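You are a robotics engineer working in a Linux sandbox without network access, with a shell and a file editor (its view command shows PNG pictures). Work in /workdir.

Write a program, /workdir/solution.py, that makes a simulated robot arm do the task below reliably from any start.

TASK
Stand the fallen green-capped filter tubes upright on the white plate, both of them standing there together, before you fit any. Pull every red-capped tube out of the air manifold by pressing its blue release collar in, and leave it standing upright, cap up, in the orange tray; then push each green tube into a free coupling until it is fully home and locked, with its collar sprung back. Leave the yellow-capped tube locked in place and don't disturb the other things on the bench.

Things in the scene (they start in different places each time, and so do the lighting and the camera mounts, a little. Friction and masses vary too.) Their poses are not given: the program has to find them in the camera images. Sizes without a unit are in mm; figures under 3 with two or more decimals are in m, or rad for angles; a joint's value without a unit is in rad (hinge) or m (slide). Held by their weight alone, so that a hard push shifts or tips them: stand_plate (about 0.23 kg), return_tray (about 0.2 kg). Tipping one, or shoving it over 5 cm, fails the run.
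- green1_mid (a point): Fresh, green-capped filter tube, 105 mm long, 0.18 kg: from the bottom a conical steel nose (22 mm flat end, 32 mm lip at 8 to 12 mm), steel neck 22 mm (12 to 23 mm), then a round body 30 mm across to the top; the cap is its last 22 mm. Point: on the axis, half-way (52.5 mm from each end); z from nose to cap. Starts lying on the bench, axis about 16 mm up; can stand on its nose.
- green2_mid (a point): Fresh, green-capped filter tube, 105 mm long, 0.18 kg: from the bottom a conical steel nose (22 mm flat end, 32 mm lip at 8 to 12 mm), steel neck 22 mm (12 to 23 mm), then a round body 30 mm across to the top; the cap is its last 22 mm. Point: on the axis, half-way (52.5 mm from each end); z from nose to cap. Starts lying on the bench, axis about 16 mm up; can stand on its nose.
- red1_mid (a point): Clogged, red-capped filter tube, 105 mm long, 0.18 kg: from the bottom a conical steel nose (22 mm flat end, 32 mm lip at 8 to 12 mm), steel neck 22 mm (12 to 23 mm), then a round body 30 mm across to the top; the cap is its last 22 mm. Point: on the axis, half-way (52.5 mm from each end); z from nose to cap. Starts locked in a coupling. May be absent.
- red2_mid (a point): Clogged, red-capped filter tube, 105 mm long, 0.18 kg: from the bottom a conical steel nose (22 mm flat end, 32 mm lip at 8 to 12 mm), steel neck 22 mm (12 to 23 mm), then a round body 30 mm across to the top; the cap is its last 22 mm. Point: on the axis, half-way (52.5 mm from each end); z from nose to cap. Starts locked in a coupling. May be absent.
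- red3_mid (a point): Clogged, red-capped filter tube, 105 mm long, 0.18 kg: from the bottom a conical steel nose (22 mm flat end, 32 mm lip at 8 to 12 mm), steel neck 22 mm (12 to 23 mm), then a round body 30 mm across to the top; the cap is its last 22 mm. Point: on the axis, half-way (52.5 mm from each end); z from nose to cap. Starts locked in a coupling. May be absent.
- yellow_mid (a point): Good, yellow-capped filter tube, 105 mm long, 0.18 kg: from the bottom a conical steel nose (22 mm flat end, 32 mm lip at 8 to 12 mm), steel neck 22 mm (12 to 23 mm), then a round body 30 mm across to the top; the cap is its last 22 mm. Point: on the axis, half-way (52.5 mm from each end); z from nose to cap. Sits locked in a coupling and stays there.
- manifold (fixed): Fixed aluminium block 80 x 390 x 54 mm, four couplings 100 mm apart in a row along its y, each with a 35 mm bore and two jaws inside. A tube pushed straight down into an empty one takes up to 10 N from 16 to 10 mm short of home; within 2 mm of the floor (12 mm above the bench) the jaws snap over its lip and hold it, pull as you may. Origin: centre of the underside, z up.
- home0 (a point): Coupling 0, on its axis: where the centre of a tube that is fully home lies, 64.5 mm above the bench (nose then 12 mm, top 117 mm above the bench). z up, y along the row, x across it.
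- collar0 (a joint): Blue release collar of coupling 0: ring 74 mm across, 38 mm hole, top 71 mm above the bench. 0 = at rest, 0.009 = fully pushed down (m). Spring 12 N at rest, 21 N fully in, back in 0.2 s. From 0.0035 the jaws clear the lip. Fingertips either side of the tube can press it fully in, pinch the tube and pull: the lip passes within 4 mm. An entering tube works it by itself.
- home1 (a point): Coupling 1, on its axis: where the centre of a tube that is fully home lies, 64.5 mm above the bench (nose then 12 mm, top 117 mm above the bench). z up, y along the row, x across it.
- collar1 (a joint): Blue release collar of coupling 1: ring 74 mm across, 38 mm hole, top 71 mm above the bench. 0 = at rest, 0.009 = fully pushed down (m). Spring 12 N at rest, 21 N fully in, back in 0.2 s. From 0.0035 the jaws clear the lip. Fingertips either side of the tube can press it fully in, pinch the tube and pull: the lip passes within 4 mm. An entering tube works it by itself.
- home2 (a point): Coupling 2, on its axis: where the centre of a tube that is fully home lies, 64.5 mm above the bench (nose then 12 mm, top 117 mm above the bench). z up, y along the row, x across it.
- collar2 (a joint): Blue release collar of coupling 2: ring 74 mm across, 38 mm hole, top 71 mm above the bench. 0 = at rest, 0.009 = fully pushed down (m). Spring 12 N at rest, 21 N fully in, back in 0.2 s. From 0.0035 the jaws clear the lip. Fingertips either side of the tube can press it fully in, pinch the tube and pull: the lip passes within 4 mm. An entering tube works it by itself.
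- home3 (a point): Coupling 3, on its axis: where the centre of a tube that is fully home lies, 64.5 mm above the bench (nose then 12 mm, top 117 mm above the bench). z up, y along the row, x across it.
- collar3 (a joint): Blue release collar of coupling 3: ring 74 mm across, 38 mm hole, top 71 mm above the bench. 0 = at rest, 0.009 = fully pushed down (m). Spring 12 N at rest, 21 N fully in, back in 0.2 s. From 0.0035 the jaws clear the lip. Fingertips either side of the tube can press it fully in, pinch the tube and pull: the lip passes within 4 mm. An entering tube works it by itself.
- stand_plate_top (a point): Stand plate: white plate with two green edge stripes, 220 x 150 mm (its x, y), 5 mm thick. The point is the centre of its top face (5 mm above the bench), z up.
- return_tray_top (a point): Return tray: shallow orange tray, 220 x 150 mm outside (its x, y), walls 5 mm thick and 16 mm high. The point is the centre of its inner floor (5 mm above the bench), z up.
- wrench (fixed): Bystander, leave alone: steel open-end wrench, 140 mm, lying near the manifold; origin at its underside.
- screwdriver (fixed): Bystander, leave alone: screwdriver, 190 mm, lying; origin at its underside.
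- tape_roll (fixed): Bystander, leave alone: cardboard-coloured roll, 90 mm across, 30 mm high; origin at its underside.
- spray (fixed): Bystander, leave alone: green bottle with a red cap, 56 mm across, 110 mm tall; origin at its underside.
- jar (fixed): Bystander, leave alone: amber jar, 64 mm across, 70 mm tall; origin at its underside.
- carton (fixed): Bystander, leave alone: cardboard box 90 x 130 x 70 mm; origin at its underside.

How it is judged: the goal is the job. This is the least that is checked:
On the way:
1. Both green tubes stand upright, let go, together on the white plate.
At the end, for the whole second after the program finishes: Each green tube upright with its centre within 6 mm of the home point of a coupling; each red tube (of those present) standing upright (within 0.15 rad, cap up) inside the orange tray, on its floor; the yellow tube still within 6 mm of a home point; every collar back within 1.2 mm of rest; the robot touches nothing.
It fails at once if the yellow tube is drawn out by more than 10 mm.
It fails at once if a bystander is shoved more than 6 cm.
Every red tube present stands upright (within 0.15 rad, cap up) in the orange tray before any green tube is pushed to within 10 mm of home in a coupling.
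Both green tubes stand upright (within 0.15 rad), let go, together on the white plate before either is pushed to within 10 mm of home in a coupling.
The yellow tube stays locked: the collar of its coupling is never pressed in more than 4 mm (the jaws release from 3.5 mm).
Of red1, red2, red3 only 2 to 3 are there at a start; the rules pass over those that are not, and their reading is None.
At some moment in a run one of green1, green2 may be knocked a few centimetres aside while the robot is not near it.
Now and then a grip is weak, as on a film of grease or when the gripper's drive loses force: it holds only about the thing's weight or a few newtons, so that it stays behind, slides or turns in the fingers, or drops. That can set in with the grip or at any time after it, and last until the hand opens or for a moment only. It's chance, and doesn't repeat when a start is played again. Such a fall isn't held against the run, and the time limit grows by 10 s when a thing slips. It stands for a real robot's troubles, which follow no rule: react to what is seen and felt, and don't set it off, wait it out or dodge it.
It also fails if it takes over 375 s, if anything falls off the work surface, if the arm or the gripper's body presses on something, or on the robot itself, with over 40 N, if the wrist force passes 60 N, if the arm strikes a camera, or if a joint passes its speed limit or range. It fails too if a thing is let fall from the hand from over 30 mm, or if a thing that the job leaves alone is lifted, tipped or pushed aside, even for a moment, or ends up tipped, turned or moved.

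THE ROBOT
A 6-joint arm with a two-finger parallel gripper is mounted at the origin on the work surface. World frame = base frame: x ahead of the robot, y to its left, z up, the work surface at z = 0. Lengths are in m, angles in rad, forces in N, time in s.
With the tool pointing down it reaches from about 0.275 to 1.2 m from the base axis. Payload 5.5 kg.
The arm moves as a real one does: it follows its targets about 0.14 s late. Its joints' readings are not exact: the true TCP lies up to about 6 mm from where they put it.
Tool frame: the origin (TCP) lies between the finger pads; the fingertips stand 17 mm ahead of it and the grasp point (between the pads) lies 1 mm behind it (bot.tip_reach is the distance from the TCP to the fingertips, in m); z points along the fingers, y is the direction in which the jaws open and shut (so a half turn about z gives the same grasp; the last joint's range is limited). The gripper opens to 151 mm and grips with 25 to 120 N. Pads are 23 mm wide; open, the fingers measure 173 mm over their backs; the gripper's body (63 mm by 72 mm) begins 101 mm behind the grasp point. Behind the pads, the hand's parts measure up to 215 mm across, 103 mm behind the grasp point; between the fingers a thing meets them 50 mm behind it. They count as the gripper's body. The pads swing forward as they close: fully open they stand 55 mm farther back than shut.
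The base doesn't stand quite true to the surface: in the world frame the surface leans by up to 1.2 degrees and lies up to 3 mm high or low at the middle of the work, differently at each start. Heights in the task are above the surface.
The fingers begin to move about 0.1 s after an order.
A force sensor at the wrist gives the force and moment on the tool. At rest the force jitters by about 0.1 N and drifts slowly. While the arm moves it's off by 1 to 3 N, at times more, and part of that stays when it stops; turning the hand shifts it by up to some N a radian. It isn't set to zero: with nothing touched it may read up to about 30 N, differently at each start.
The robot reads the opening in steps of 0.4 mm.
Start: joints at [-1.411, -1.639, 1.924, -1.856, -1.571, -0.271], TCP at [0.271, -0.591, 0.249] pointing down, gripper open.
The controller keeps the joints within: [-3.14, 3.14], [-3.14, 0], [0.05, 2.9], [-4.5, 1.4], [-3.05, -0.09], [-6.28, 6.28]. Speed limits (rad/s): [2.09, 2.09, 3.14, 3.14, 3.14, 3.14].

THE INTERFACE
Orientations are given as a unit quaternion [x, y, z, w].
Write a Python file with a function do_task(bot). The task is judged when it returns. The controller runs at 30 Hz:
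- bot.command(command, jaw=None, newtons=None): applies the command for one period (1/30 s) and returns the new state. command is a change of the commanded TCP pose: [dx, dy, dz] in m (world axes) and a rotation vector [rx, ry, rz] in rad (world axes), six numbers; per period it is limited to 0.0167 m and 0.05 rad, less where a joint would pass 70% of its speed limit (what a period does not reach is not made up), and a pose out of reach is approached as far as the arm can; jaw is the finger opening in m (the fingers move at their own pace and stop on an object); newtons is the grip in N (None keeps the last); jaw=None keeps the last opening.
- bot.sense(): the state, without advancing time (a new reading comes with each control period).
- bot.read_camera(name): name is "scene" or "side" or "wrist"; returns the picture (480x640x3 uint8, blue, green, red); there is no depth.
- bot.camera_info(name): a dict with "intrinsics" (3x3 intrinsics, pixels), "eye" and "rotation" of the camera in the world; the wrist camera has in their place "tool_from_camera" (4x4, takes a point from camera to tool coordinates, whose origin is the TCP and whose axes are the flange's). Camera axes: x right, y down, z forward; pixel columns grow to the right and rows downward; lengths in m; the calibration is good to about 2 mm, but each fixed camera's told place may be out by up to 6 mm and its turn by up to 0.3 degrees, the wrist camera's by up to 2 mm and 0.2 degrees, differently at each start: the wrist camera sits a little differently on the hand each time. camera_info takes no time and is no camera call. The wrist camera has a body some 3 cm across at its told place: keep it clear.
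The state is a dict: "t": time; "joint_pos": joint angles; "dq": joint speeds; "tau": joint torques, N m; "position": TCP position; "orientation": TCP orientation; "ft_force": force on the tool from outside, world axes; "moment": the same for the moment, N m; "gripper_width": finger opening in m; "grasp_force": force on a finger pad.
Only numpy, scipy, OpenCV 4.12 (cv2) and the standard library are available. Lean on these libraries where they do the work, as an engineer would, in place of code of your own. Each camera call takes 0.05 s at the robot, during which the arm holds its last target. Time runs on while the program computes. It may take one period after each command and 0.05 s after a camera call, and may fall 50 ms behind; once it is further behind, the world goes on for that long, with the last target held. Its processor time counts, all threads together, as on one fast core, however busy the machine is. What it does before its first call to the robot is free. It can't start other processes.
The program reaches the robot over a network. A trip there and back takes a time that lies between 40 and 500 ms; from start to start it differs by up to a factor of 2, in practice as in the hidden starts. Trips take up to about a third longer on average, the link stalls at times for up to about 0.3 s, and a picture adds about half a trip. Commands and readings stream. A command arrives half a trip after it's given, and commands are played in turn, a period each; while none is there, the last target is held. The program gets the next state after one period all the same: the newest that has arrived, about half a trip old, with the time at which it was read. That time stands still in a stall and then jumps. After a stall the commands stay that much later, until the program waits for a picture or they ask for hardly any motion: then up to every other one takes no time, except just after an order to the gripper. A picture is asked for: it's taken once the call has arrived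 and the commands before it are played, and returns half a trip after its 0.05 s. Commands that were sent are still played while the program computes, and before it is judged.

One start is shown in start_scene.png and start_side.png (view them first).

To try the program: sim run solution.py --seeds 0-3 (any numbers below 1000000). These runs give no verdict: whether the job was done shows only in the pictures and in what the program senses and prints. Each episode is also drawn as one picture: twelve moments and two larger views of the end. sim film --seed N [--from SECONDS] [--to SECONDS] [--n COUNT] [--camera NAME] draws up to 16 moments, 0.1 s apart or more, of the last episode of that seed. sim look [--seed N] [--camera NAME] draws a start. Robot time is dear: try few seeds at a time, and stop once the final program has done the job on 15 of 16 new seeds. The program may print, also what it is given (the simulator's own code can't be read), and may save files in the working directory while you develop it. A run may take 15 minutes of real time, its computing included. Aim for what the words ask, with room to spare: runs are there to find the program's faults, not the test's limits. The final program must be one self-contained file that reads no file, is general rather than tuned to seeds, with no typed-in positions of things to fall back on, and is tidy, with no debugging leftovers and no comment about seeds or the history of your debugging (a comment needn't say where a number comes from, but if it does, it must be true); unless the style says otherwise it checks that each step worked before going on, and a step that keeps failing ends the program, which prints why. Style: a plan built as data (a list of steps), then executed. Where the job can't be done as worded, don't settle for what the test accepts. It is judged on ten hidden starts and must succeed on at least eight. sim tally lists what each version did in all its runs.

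View /workdir/start_scene.png

View /workdir/start_side.png

```bash
cd /workdir; ls -la; sim --help; sim run --help; sim look --help; sim film --help; nproc; python3 -c "import cv2,scipy,numpy,sys;print(cv2.__version__,scipy.__version__,numpy.__version__,sys.version)"
```

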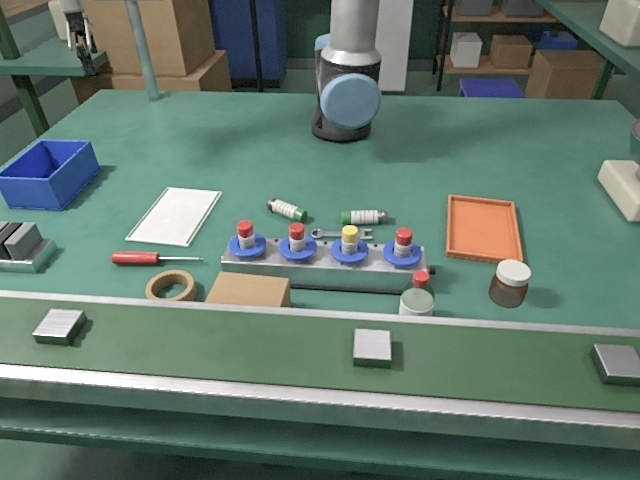

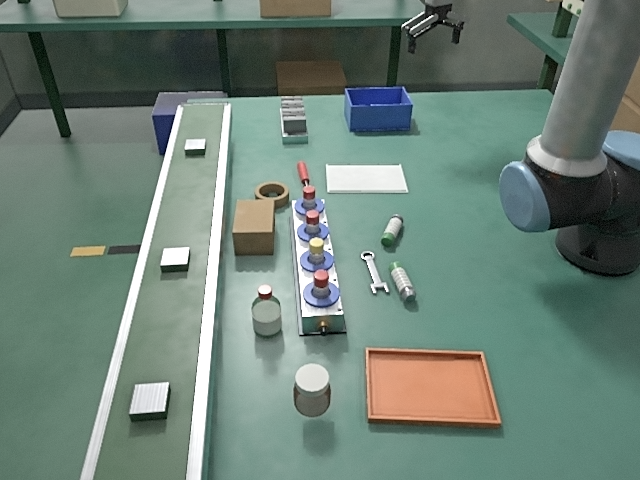

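```text
total 804
drwxr-xr-x  3 agent agent   4096 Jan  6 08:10 .
drwxr-xr-x 23 root  root    4096 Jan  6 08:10 ..
drwxr-xr-x  2 agent agent   4096 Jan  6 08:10 pics
-rw-r--r--  1 agent agent 400147 Jan  1  1970 start_scene.png
-rw-r--r--  1 agent agent 406173 Jan  1  1970 start_side.png
usage: sim [-h] {run,look,film,tally} ...

positional arguments:
  {run,look,film,tally}

options:
  -h, --help            show this help message and exit
usage: sim run [-h] [--seeds SEEDS] [--film] program

positional arguments:
  program

options:
  -h, --help     show this help message and exit
  --seeds SEEDS
  --film
usage: sim look [-h] [--seed SEED] [--camera CAMERA]

options:
  -h, --help       show this help message and exit
  --seed SEED
  --camera CAMERA
usage: sim film [-h] [--seed SEED] [--from START] [--to STOP] [--n N]
                [--camera CAMERA]

options:
  -h, --help       show this help message and exit
  --seed SEED
  --from START
  --to STOP
  --n N
  --camera CAMERA
4
4.12.0 1.16.1 2.3.5 3.13.15 (main, Aug  5 2026, 12:25:43) [GCC 15.3.0]
```

```bash
cd /workdir; for s in 1 2 3 4 5 6; do sim look --seed $s; done; sim look --seed 1 --camera wrist; ls pics; sim tally
```

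```text
picture: /workdir/pics/look_1.png
picture: /workdir/pics/look_2.png
picture: /workdir/pics/look_3.png
picture: /workdir/pics/look_4.png
picture: /workdir/pics/look_5.png
picture: /workdir/pics/look_6.png
picture: /workdir/pics/look_7.png
look_1.png
look_2.png
look_3.png
look_4.png
look_5.png
look_6.png
look_7.png
no runs yet
```

```bash
cd /workdir; python3 -c "
import cv2,numpy as np
ims=[cv2.imread(f'pics/look_{i}.png') for i in range(1,8)]
print([i.shape for i in ims])
cv2.imwrite('m.png',np.vstack([np.hstack(ims[0:2]),np.hstack(ims[2:4]),np.hstack(ims[4:6])]))
"
```

View /workdir/m.png

View /workdir/pics/look_7.png

```text
[(480, 640, 3), (480, 640, 3), (480, 640, 3), (480, 640, 3), (480, 640, 3), (480, 640, 3), (480, 640, 3)]
```

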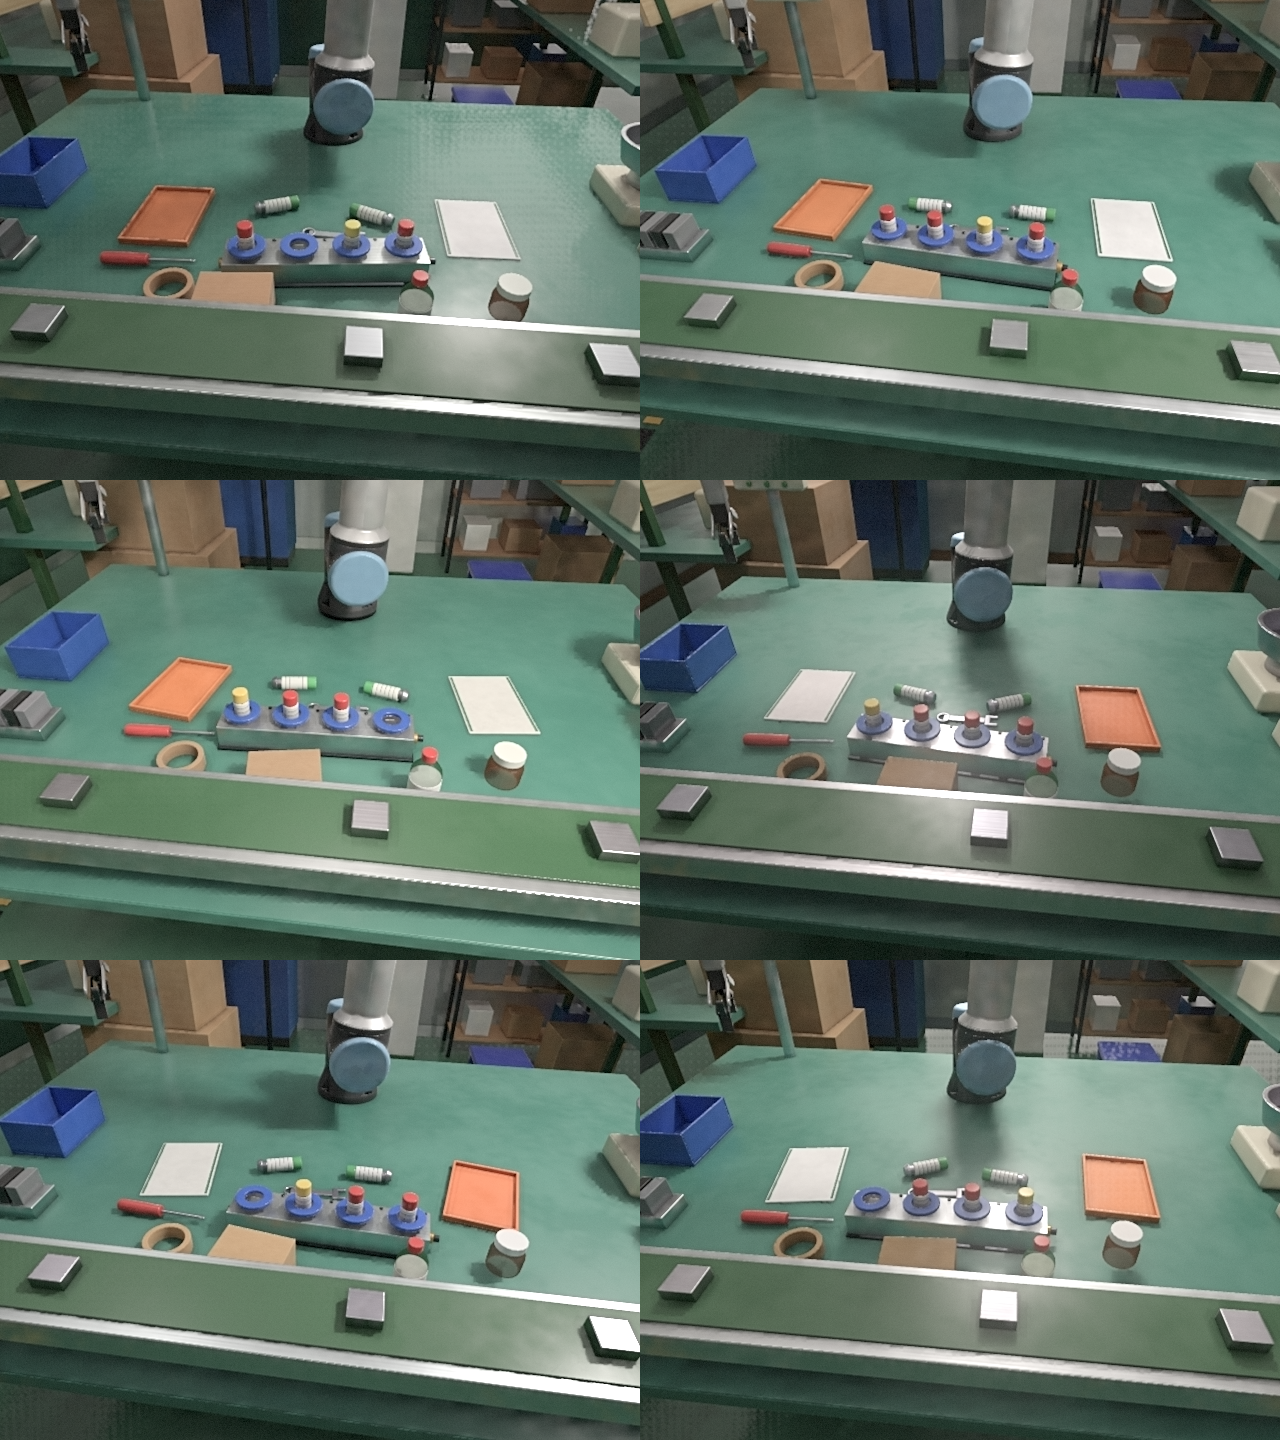

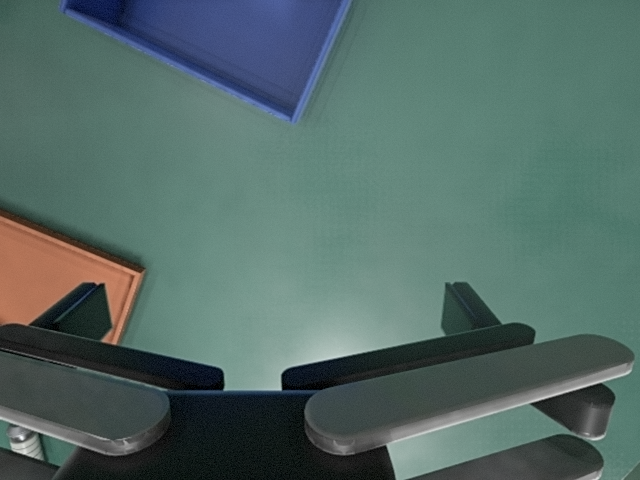

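```bash
cd /workdir; mkdir -p d; cat > probe.py <<'E'
import numpy as np, cv2, pickle, time
from scipy.spatial.transform import Rotation as R
def do_task(bot):
    np.set_printoptions(precision=4,suppress=True)
    print(bot.sense(), bot.tip_reach, [a for a in dir(bot) if a[0]!='_'])
    for n in ('scene','side','wrist'): print(n,bot.camera_info(n))
    s=bot.sense(); print(R.from_quat(s['orientation']).as_matrix())
    for n in ('scene','side','wrist'):
        t=bot.sense()['t']; bot.read_camera(n); print(n,bot.sense()['t']-t)
    p=np.array(s['position']);r=R.from_quat(s['orientation'])
    log=[]
    for i in range(60):
        s=bot.command([0.003*(i<30),0,0,0,0,0],jaw=0.04 if i>5 else None); print(i,round(s['t'],3),np.array(s['position']),s['gripper_width'],np.array(s['ft_force']),s['grasp_force'])
    cv2.imwrite('/workdir/d/w0.png',bot.read_camera('wrist'))
E
sim run probe.py --seeds 1
```

```text
seed 1: ran (4.98 s)
  peaks (forces smoothed over 0.04 s; joint_speed as a share of its limit): {'wrist_N': 0.99, 'joint_speed': 0.07}
  printed:
    {'t': 0.0, 'joint_pos': array([-1.411 , -1.6387,  1.9242, -1.8563, -1.5708, -0.271 ]), 'dq': array([ 0.    ,  0.0002, -0.0009,  0.    ,  0.001 ,  0.0004]), 'tau': array([  0.6464, -40.5719, -47.1061,  -4.5206,   0.068 ,   0.01  ]), 'position': array([ 0.2714, -0.5906,  0.249 ]), 'orientation': array([ 0.8419, -0.5396,  0.    ,  0.    ]), 'ft_force': array([ 1.5851, -9.7176, -4.4581]), 'moment': array([0.033 , 0.0097, 0.0059]), 'grasp_force': 0.0, 'gripper_width': 0.150792} 0.017 ['PlanningError', 'camera_info', 'command', 'read_camera', 'sense', 'tip_reach']
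    scene {'intrinsics': array([[459.8977,   0.    , 319.8328],
           [  0.    , 459.8977, 236.8926],
           [  0.    ,   0.    ,   1.    ]]), 'eye': array([1.3664, 0.0733, 0.5933]), 'rotation': array([ 0.6   ,  0.6586, -0.333 , -0.3087])}
    side {'intrinsics': array([[533.7252,   0.    , 323.7672],
           [  0.    , 533.7252, 239.0188],
           [  0.    ,   0.    ,   1.    ]]), 'eye': array([0.7614, 0.9012, 0.7817]), 'rotation': array([ 0.061 ,  0.8975, -0.4358, -0.0291])}
    wrist {'intrinsics': array([[413.2359,   0.    , 316.0539],
           [  0.    , 413.2359, 240.7265],
           [  0.    ,   0.    ,   1.    ]]), 'tool_from_camera': array([[ 0.0006, -0.9464, -0.323 ,  0.0868],
           [ 1.    ,  0.0006, -0.    ,  0.0181],
           [ 0.0002, -0.323 ,  0.9464, -0.2065],
           [ 0.    ,  0.    ,  0.    ,  1.    ]])}
    [[ 0.4176 -0.9086 -0.    ]
     [-0.9086 -0.4176 -0.    ]
     [ 0.      0.     -1.    ]]
    scene 0.3
    side 0.39999999999999997
    wrist 0.4333
    0 1.167 [ 0.2714 -0.5906  0.249 ] 0.150792 [ 1.4411 -9.5291 -4.3957] 0.0
    1 1.2 [ 0.2714 -0.5906  0.249 ] 0.150792 [ 1.471  -9.6835 -4.5239] 0.0
    2 1.233 [ 0.2714 -0.5906  0.249 ] 0.150792 [ 1.4612 -9.7737 -4.5597] 0.0
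    3 1.258 [ 0.2714 -0.5906  0.249 ] 0.150792 [ 1.5676 -9.559  -4.4715] 0.0
    4 1.3 [ 0.2714 -0.5906  0.249 ] 0.150792 [ 1.5794 -9.8767 -4.4746] 0.0
    5 1.333 [ 0.2714 -0.5906  0.249 ] 0.150792 [ 1.5403 -9.6311 -4.4596] 0.0
    6 1.367 [ 0.2714 -0.5906  0.249 ] 0.150792 [ 1.4573 -9.7651 -4.3642] 0.0
    7 1.4 [ 0.2714 -0.5906  0.249 ] 0.150792 [ 1.5326 -9.7617 -4.3295] 0.0
    8 1.433 [ 0.2715 -0.5906  0.249 ] 0.150792 [ 1.3337 -9.4606 -4.7476] 0.0
    9 1.458 [ 0.2718 -0.5906  0.249 ] 0.150792 [ 0.6519 -9.2807 -4.7314] 0.0
    10 1.492 [ 0.2728 -0.5906  0.249 ] 0.150792 [ 0.3759 -9.3935 -4.2207] 0.0
    11 1.525 [ 0.2744 -0.5906  0.249 ] 0.150792 [ 0.8317 -9.6676 -4.2133] 0.0
    12 1.567 [ 0.2771 -0.5907  0.249 ] 0.150792 [ 0.8421 -9.2626 -4.8241] 0.0
    13 1.6 [ 0.2796 -0.5907  0.249 ] 0.150792 [ 0.5679 -8.5183 -5.4069] 0.0
    14 1.625 [ 0.2817 -0.5907  0.249 ] 0.150792 [ 0.8042 -8.9462 -5.055 ] 0.0
    15 1.667 [ 0.2852 -0.5907  0.249 ] 0.150792 [ 0.3514 -8.7382 -4.5014] 0.0
    16 1.692 [ 0.2873 -0.5907  0.249 ] 0.150792 [ 1.0204 -9.9411 -4.7107] 0.0
    17 1.725 [ 0.2903 -0.5907  0.2491] 0.147864 [ 0.5989 -9.8501 -4.5427] 0.0
    18 1.758 [ 0.2932 -0.5907  0.249 ] 0.14457 [ 0.7043 -9.8295 -4.5468] 0.0
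    19 1.792 [ 0.2962 -0.5907  0.249 ] 0.14091 [ 0.4749 -8.9202 -4.0418] 0.0
    20 1.825 [ 0.2992 -0.5907  0.249 ] 0.136518 [ 1.7847 -9.0273 -3.4717] 0.0
    21 1.867 [ 0.3029 -0.5907  0.249 ] 0.130662 [ 1.1152 -9.3423 -2.4817] 0.0
    22 1.9 [ 0.3059 -0.5907  0.249 ] 0.125538 [ 1.7716 -9.2677 -3.6133] 0.0
    23 1.925 [ 0.3082 -0.5907  0.249 ] 0.12151200000000001 [ 2.0737 -9.8777 -4.0939] 0.0
    24 1.967 [ 0.3119 -0.5907  0.249 ] 0.114192 [ 1.32   -8.7706 -4.1597] 0.0
    25 1.983 [ 0.3134 -0.5907  0.249 ] 0.111264 [ 1.0973 -9.5632 -4.2789] 0.0
    26 2.025 [ 0.3172 -0.5907  0.249 ] 0.103212 [ 1.1373 -9.7028 -4.8494] 0.0
    27 2.058 [ 0.3202 -0.5907  0.249 ] 0.096624 [ 0.7196 -9.436  -4.3469] 0.0
    28 2.092 [ 0.3232 -0.5907  0.249 ] 0.08967 [ 1.9678 -9.541  -4.9235] 0.0
    29 2.133 [ 0.3269 -0.5907  0.249 ] 0.081984 [ 0.5313 -8.5547 -4.9212] 0.0
    30 2.158 [ 0.3292 -0.5907  0.249 ] 0.077958 [ 2.2281 -9.0931 -5.1817] 0.0
    31 2.2 [ 0.3329 -0.5907  0.249 ] 0.071004 [ 2.1976 -8.9746 -5.5797] 0.0
    32 2.233 [ 0.3359 -0.5907  0.249 ] 0.06588 [ 2.9458 -9.2775 -5.1398] 0.0
    33 2.267 [ 0.3389 -0.5907  0.249 ] 0.06039 [ 2.3406 -9.6851 -4.0687] 0.0
    34 2.292 [ 0.3412 -0.5907  0.249 ] 0.056364 [ 2.4671 -9.3345 -3.857 ] 0.0
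    35 2.325 [ 0.3442 -0.5907  0.249 ] 0.05124 [ 1.8376 -9.6391 -4.1982] 0.0
    36 2.35 [ 0.3464 -0.5907  0.249 ] 0.047214 [ 1.5353 -9.3316 -4.0889] 0.0
    37 2.4 [ 0.3509 -0.5907  0.249 ] 0.040626 [  1.7097 -10.2836  -3.496 ] 0.0
    38 2.433 [ 0.3539 -0.5907  0.249 ] 0.039894 [  1.753  -10.623   -4.4565] 0.0
    39 2.458 [ 0.3558 -0.5907  0.249 ] 0.039894 [ 2.6856 -9.7024 -4.5454] 0.0
    40 2.475 [ 0.3569 -0.5907  0.249 ] 0.039894 [ 2.8006 -9.8978 -4.7255] 0.0
    41 2.525 [ 0.3592 -0.5906  0.249 ] 0.039894 [ 2.1429 -9.1855 -4.0257] 0.0
    42 2.567 [ 0.3602 -0.5906  0.249 ] 0.039894 [ 1.9448 -9.4056 -4.8503] 0.0
    43 2.592 [ 0.3606 -0.5906  0.249 ] 0.039894 [ 1.9304 -9.2732 -4.5683] 0.0
    44 2.625 [ 0.361  -0.5906  0.249 ] 0.039894 [ 1.7083 -9.4138 -4.3382] 0.0
    45 2.658 [ 0.3611 -0.5906  0.249 ] 0.039894 [ 1.671  -9.6888 -4.2143] 0.0
    46 2.7 [ 0.3613 -0.5906  0.249 ] 0.039894 [ 1.5096 -9.6908 -4.3218] 0.0
    47 2.725 [ 0.3613 -0.5906  0.249 ] 0.039894 [ 1.5538 -9.8787 -4.5848] 0.0
    48 2.758 [ 0.3614 -0.5906  0.249 ] 0.039894 [ 1.3954 -9.7189 -4.3208] 0.0
    49 2.792 [ 0.3614 -0.5906  0.249 ] 0.039894 [ 1.5219 -9.6683 -4.5117] 0.0
    50 2.833 [ 0.3614 -0.5906  0.249 ] 0.039894 [ 1.5315 -9.4903 -4.5886] 0.0
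    51 2.858 [ 0.3614 -0.5906  0.249 ] 0.039894 [ 1.413  -9.5136 -4.7408] 0.0
    52 2.892 [ 0.3614 -0.5906  0.249 ] 0.039894 [ 1.4517 -9.6906 -4.4109] 0.0
    53 2.933 [ 0.3614 -0.5906  0.249 ] 0.039894 [ 1.3594 -9.6405 -4.3761] 0.0
    54 2.967 [ 0.3614 -0.5906  0.249 ] 0.039894 [ 1.4742 -9.5776 -4.5116] 0.0
    55 2.992 [ 0.3614 -0.5906  0.249 ] 0.039894 [ 1.4403 -9.6695 -4.5303] 0.0
    56 3.025 [ 0.3614 -0.5906  0.249 ] 0.039894 [ 1.5702 -9.7641 -4.4054] 0.0
    57 3.067 [ 0.3614 -0.5906  0.249 ] 0.039894 [ 1.3434 -9.7039 -4.3792] 0.0
    58 3.1 [ 0.3614 -0.5906  0.249 ] 0.039894 [ 1.3274 -9.52   -4.3721] 0.0
    59 3.133 [ 0.3614 -0.5906  0.249 ] 0.039894 [ 1.2829 -9.6661 -4.2721] 0.0
seed 1 drawn, picture: /workdir/pics/film_1_1.png
1 run
```

```bash
cd /workdir; cat > probe.py <<'E'
import numpy as np, cv2, pickle, time
from scipy.spatial.transform import Rotation as R
def down(yaw,tilt=0):
    return R.from_euler('z',yaw)*R.from_matrix(np.diag([1,-1,-1.]))*R.from_euler('y',tilt)
def do_task(bot):
    s=bot.sense(); P=[np.array(s['position']),R.from_quat(s['orientation'])]
    def move(p,r,jaw=None):
        p0,r0=P; dp=np.array(p)-p0; dr=(r*r0.inv()).as_rotvec()
        n=int(max(np.linalg.norm(dp)/0.35,np.linalg.norm(dr)/1.2,0.3)*1.57*30)+1
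        u=np.diff((1-np.cos(np.linspace(0,np.pi,n+1)))/2)
        for k in u: bot.command(np.r_[dp*k,dr*k],jaw=jaw)
        P[:]=np.array(p),r
        for i in range(12): bot.command(np.zeros(6))
    out=[]
    def snap(n='wrist'):
        im=bot.read_camera(n); s=bot.sense(); out.append((n,im,s,bot.camera_info(n)))
        print(n,round(s['t'],2),np.round(s['position']-P[0],4),np.round(s['ft_force'],1))
    snap('scene');snap('side')
    for p,y,j in [((0.55,-0.35,0.25),0,.06),((0.5,0,0.25),0,.06),((0.55,0.35,0.25),0,.06),((0.68,0.1,0.16),0,.06),((0.68,-0.1,0.16),0,.03),((0.72,0,0.2),1.57,.0),((0.72,0,0.2),3.14,.1),((0.55,0.1,0.12),1.57,.06)]:
        move(p,down(y),j); snap()
    key=int(abs(out[0][3]['eye'][0])*1e6)%1000
    pickle.dump(out,open(f'/workdir/d/p{key}.pkl','wb')); print(key)
E
time sim run probe.py --seeds 3-4; ls d
```

```text
seed 3: ran (21.87 s)
  peaks (forces smoothed over 0.04 s; joint_speed as a share of its limit): {'wrist_N': 1.96, 'joint_speed': 0.4}
  printed:
    scene 0.26 [-0.  0. -0.] [ 4.9 -0.1  0.2]
    side 0.66 [-0.  0. -0.] [ 4.9 -0.1  0.3]
    wrist 3.14 [-0.  0. -0.] [ 4.3 -0.2  0. ]
    wrist 5.54 [-0.  0.  0.] [ 4.5 -0.3  0.1]
    wrist 7.97 [-0.  0. -0.] [ 4.6 -0.2  0.2]
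    wrist 10.11 [-0. -0.  0.] [4.4 0.1 0. ]
    wrist 11.82 [-0.  0. -0.] [ 4.4  0.1 -0. ]
    wrist 14.68 [-0. -0. -0.] [ 4.2 -0.6  0. ]
    wrist 17.57 [ 0. -0.  0.] [ 4.7 -0.7  0.1]
    wrist 20.46 [ 0. -0.  0.] [ 4.5 -0.5  0. ]
    170
seed 4: ran (21.47 s)
  peaks (forces smoothed over 0.04 s; joint_speed as a share of its limit): {'wrist_N': 3.78, 'joint_speed': 0.4}
  printed:
    scene 0.27 [ 0. -0.  0.] [-11.9  -0.9  -3.8]
    side 0.63 [-0. -0.  0.] [-12.   -1.   -3.5]
    wrist 3.06 [-0. -0.  0.] [-11.2  -1.3  -3.5]
    wrist 5.43 [ 0. -0.  0.] [-11.1  -1.1  -3.6]
    wrist 7.8 [-0. -0. -0.] [-11.1  -1.3  -3.7]
    wrist 9.9 [-0. -0. -0.] [-11.2  -1.4  -3.7]
    wrist 11.55 [-0.  0. -0.] [-11.   -1.2  -3.6]
    wrist 14.39 [ 0. -0.  0.] [-10.6  -0.4  -3.7]
    wrist 17.23 [ 0. -0.  0.] [-11.6   0.2  -3.8]
    wrist 20.07 [-0. -0.  0.] [-10.4  -0.3  -3.4]
    821
seed 3 drawn, picture: /workdir/pics/film_3_3.png
seed 4 drawn, picture: /workdir/pics/film_3_4.png
2 run
p170.pkl
p821.pkl
w0.png

real	0m24.934s
user	0m0.026s
sys	0m0.011s
```

```bash
cd /workdir; python3 -c "
import cv2,numpy as np,pickle
for k in (170,821):
    o=pickle.load(open(f'd/p{k}.pkl','rb'));ims=[x[1] for x in o[2:]]+[o[1][1]]
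    cv2.imwrite(f'm{k}.png',np.vstack([np.hstack(ims[i:i+3]) for i in (0,3,6)]))
"
```

View /workdir/m170.png

View /workdir/m821.png

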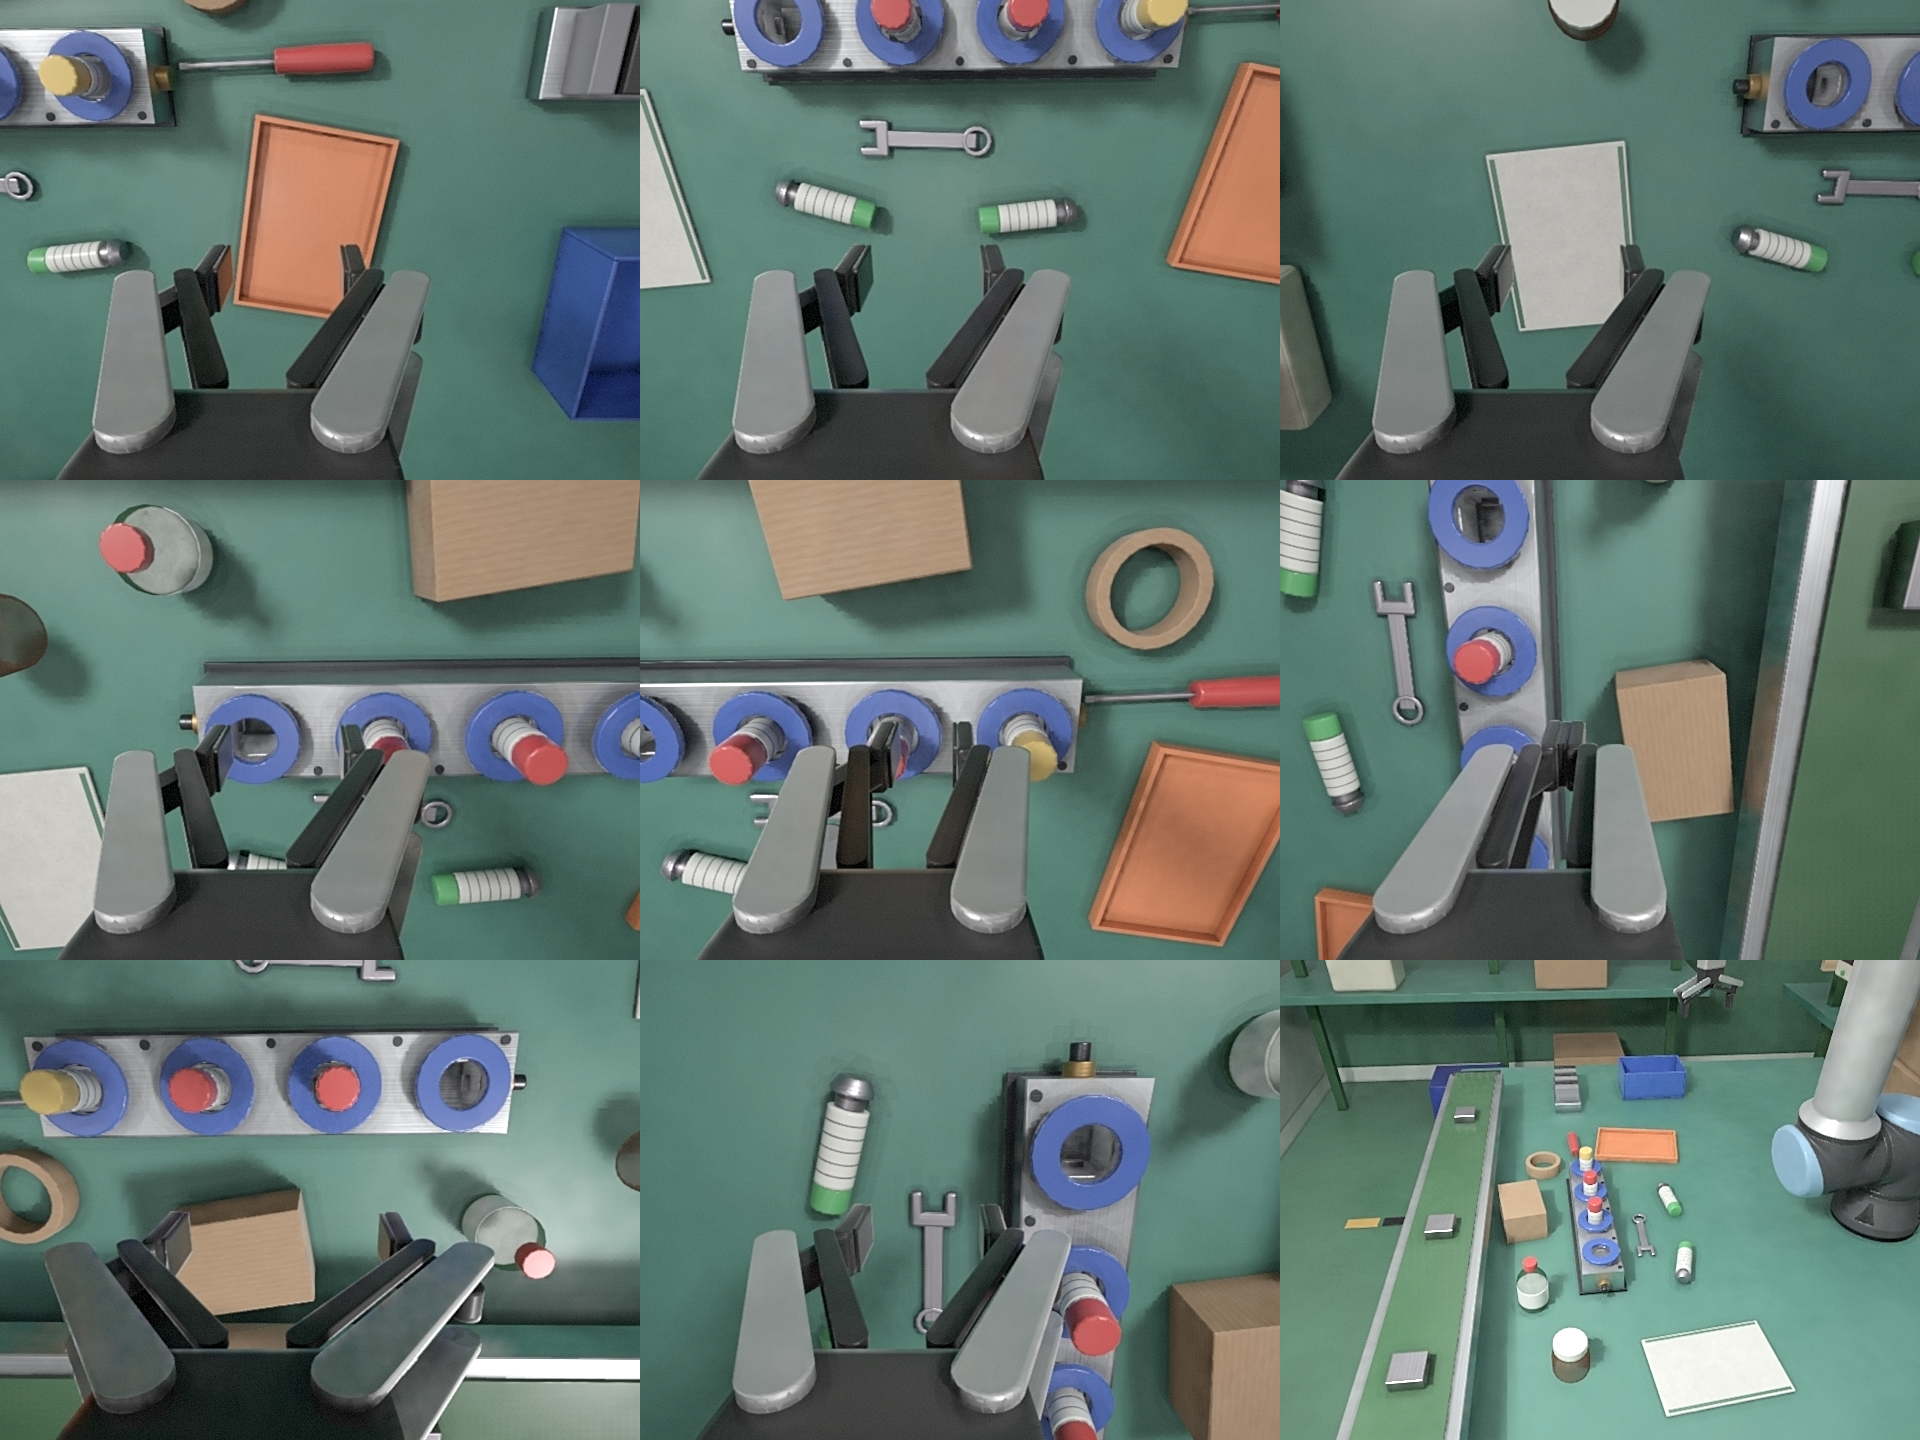

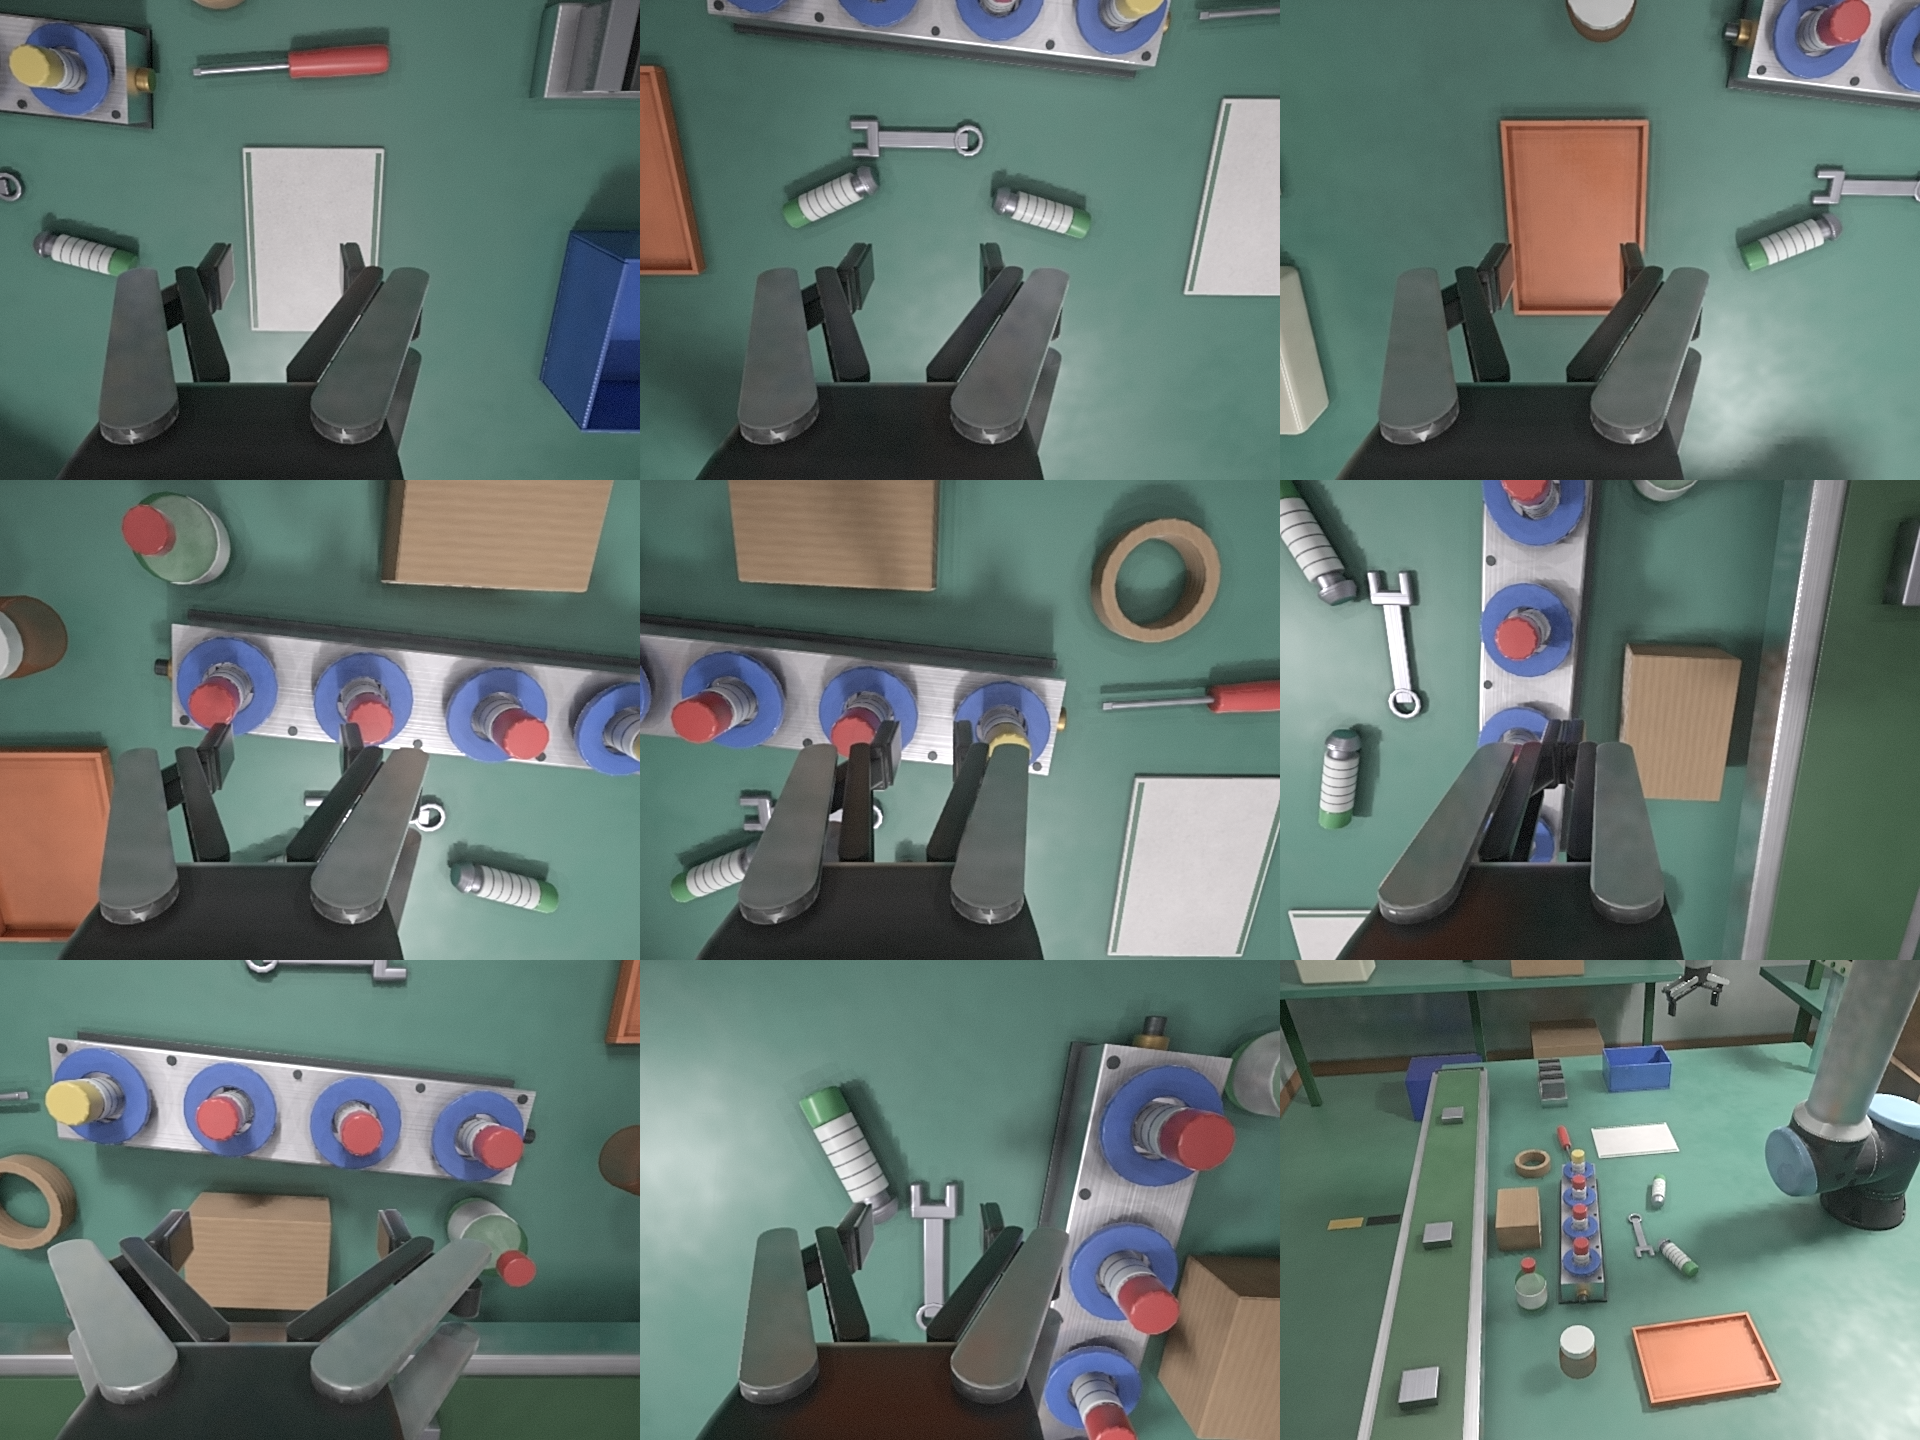

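```bash
cd /workdir; python3 -c "
import cv2,numpy as np,pickle
a=cv2.imread('m170.png');b=cv2.imread('m821.png')
def h(im,n,pts):
    H=cv2.cvtColor(cv2.blur(im,(3,3)),cv2.COLOR_BGR2HSV)
    print(n,[(im[y,x].tolist(),H[y,x].tolist()) for x,y in pts])
h(a,'green',[(865,213),(990,218),(830,1198),(1322,728),(445,887),(1684,1247)])
h(b,'green',[(795,212),(1080,225),(822,1103),(1335,818),(545,900)])
h(a,'bench',[(900,250),(1400,400),(1100,240),(900,1050),(1800,800),(680,720)]);h(b,'bench',[(900,330),(660,1100),(1100,240),(1800,800),(200,560)])
h(a,'red',[(890,12),(540,760),(190,1090),(320,58),(125,545),(1095,1335)]);h(b,'red',[(370,720),(1200,1140),(1180,1150),(1515,638)])
h(a,'yel',[(58,75),(45,1092)]);h(b,'yel',[(32,65),(68,1102)])
h(a,'blue',[(1860,75),(1130,1150),(600,330)]);h(b,'blue',[(1120,1110),(1100,1290)])
h(a,'orange',[(310,200),(1190,850),(1638,1145),(520,530),(1100,590)]);h(b,'orange',[(1570,200),(50,850),(1700,1360),(500,530)])
h(a,'white',[(1560,200),(1030,215),(1715,1365)]);h(b,'white',[(310,200),(1635,1140),(845,1150)])
cv2.imwrite('m.png',np.hstack([cv2.resize(a[1050:1250,760:920],None,fx=4,fy=4),cv2.resize(b[1050:1250,770:930],None,fx=4,fy=4),cv2.resize(a[1050:1250,1010:1170],None,fx=4,fy=4)]))
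"
```

View /workdir/m.png

```text
green [([126, 177, 115], [65, 90, 176]), ([128, 179, 117], [65, 89, 178]), ([119, 169, 108], [65, 92, 170]), ([121, 173, 109], [65, 93, 173]), ([111, 161, 100], [66, 97, 161]), ([222, 254, 218], [64, 33, 239])]
green [([88, 126, 79], [66, 92, 130]), ([112, 149, 103], [67, 77, 152]), ([112, 152, 102], [66, 84, 152]), ([106, 148, 96], [66, 88, 147]), ([116, 158, 105], [66, 86, 158])]
bench [([126, 137, 101], [81, 68, 135]), ([124, 127, 122], [72, 10, 130]), ([114, 125, 87], [81, 79, 126]), ([129, 139, 105], [80, 62, 140]), ([83, 108, 78], [64, 67, 110]), ([44, 38, 38], [116, 43, 42])]
bench [([145, 153, 126], [81, 45, 152]), ([179, 185, 164], [81, 29, 185]), ([126, 136, 100], [82, 67, 137]), ([89, 110, 85], [65, 58, 109]), ([108, 127, 103], [66, 48, 127])]
red [([102, 102, 197], [0, 123, 197]), ([85, 85, 190], [0, 141, 190]), ([85, 85, 178], [0, 132, 182]), ([97, 97, 192], [0, 127, 190]), ([123, 123, 212], [0, 108, 210]), ([96, 96, 200], [0, 134, 200])]
red [([116, 114, 202], [179, 110, 202]), ([71, 70, 148], [0, 134, 148]), ([87, 85, 155], [179, 115, 153]), ([95, 93, 187], [0, 126, 190])]
yel [([131, 192, 215], [21, 99, 216]), ([97, 149, 170], [22, 110, 169])]
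yel [([103, 162, 179], [23, 109, 180]), ([132, 201, 221], [23, 104, 221])]
blue [([152, 98, 80], [113, 121, 152]), ([172, 105, 81], [112, 134, 173]), ([105, 53, 35], [112, 157, 115])]
blue [([144, 87, 68], [112, 129, 148]), ([135, 104, 96], [114, 75, 136])]
orange [([110, 141, 211], [10, 123, 210]), ([75, 103, 163], [10, 136, 165]), ([117, 162, 245], [11, 133, 245]), ([115, 140, 167], [14, 79, 167]), ([122, 148, 175], [15, 77, 176])]
orange [([96, 120, 183], [8, 122, 182]), ([87, 111, 174], [8, 128, 173]), ([140, 174, 253], [9, 113, 255]), ([120, 145, 172], [14, 77, 172])]
white [([180, 184, 186], [21, 10, 187]), ([213, 218, 217], [30, 5, 209]), ([236, 243, 242], [34, 7, 243])]
white [([192, 191, 196], [174, 7, 196]), ([242, 245, 249], [13, 7, 249]), ([213, 212, 212], [120, 1, 208])]
```

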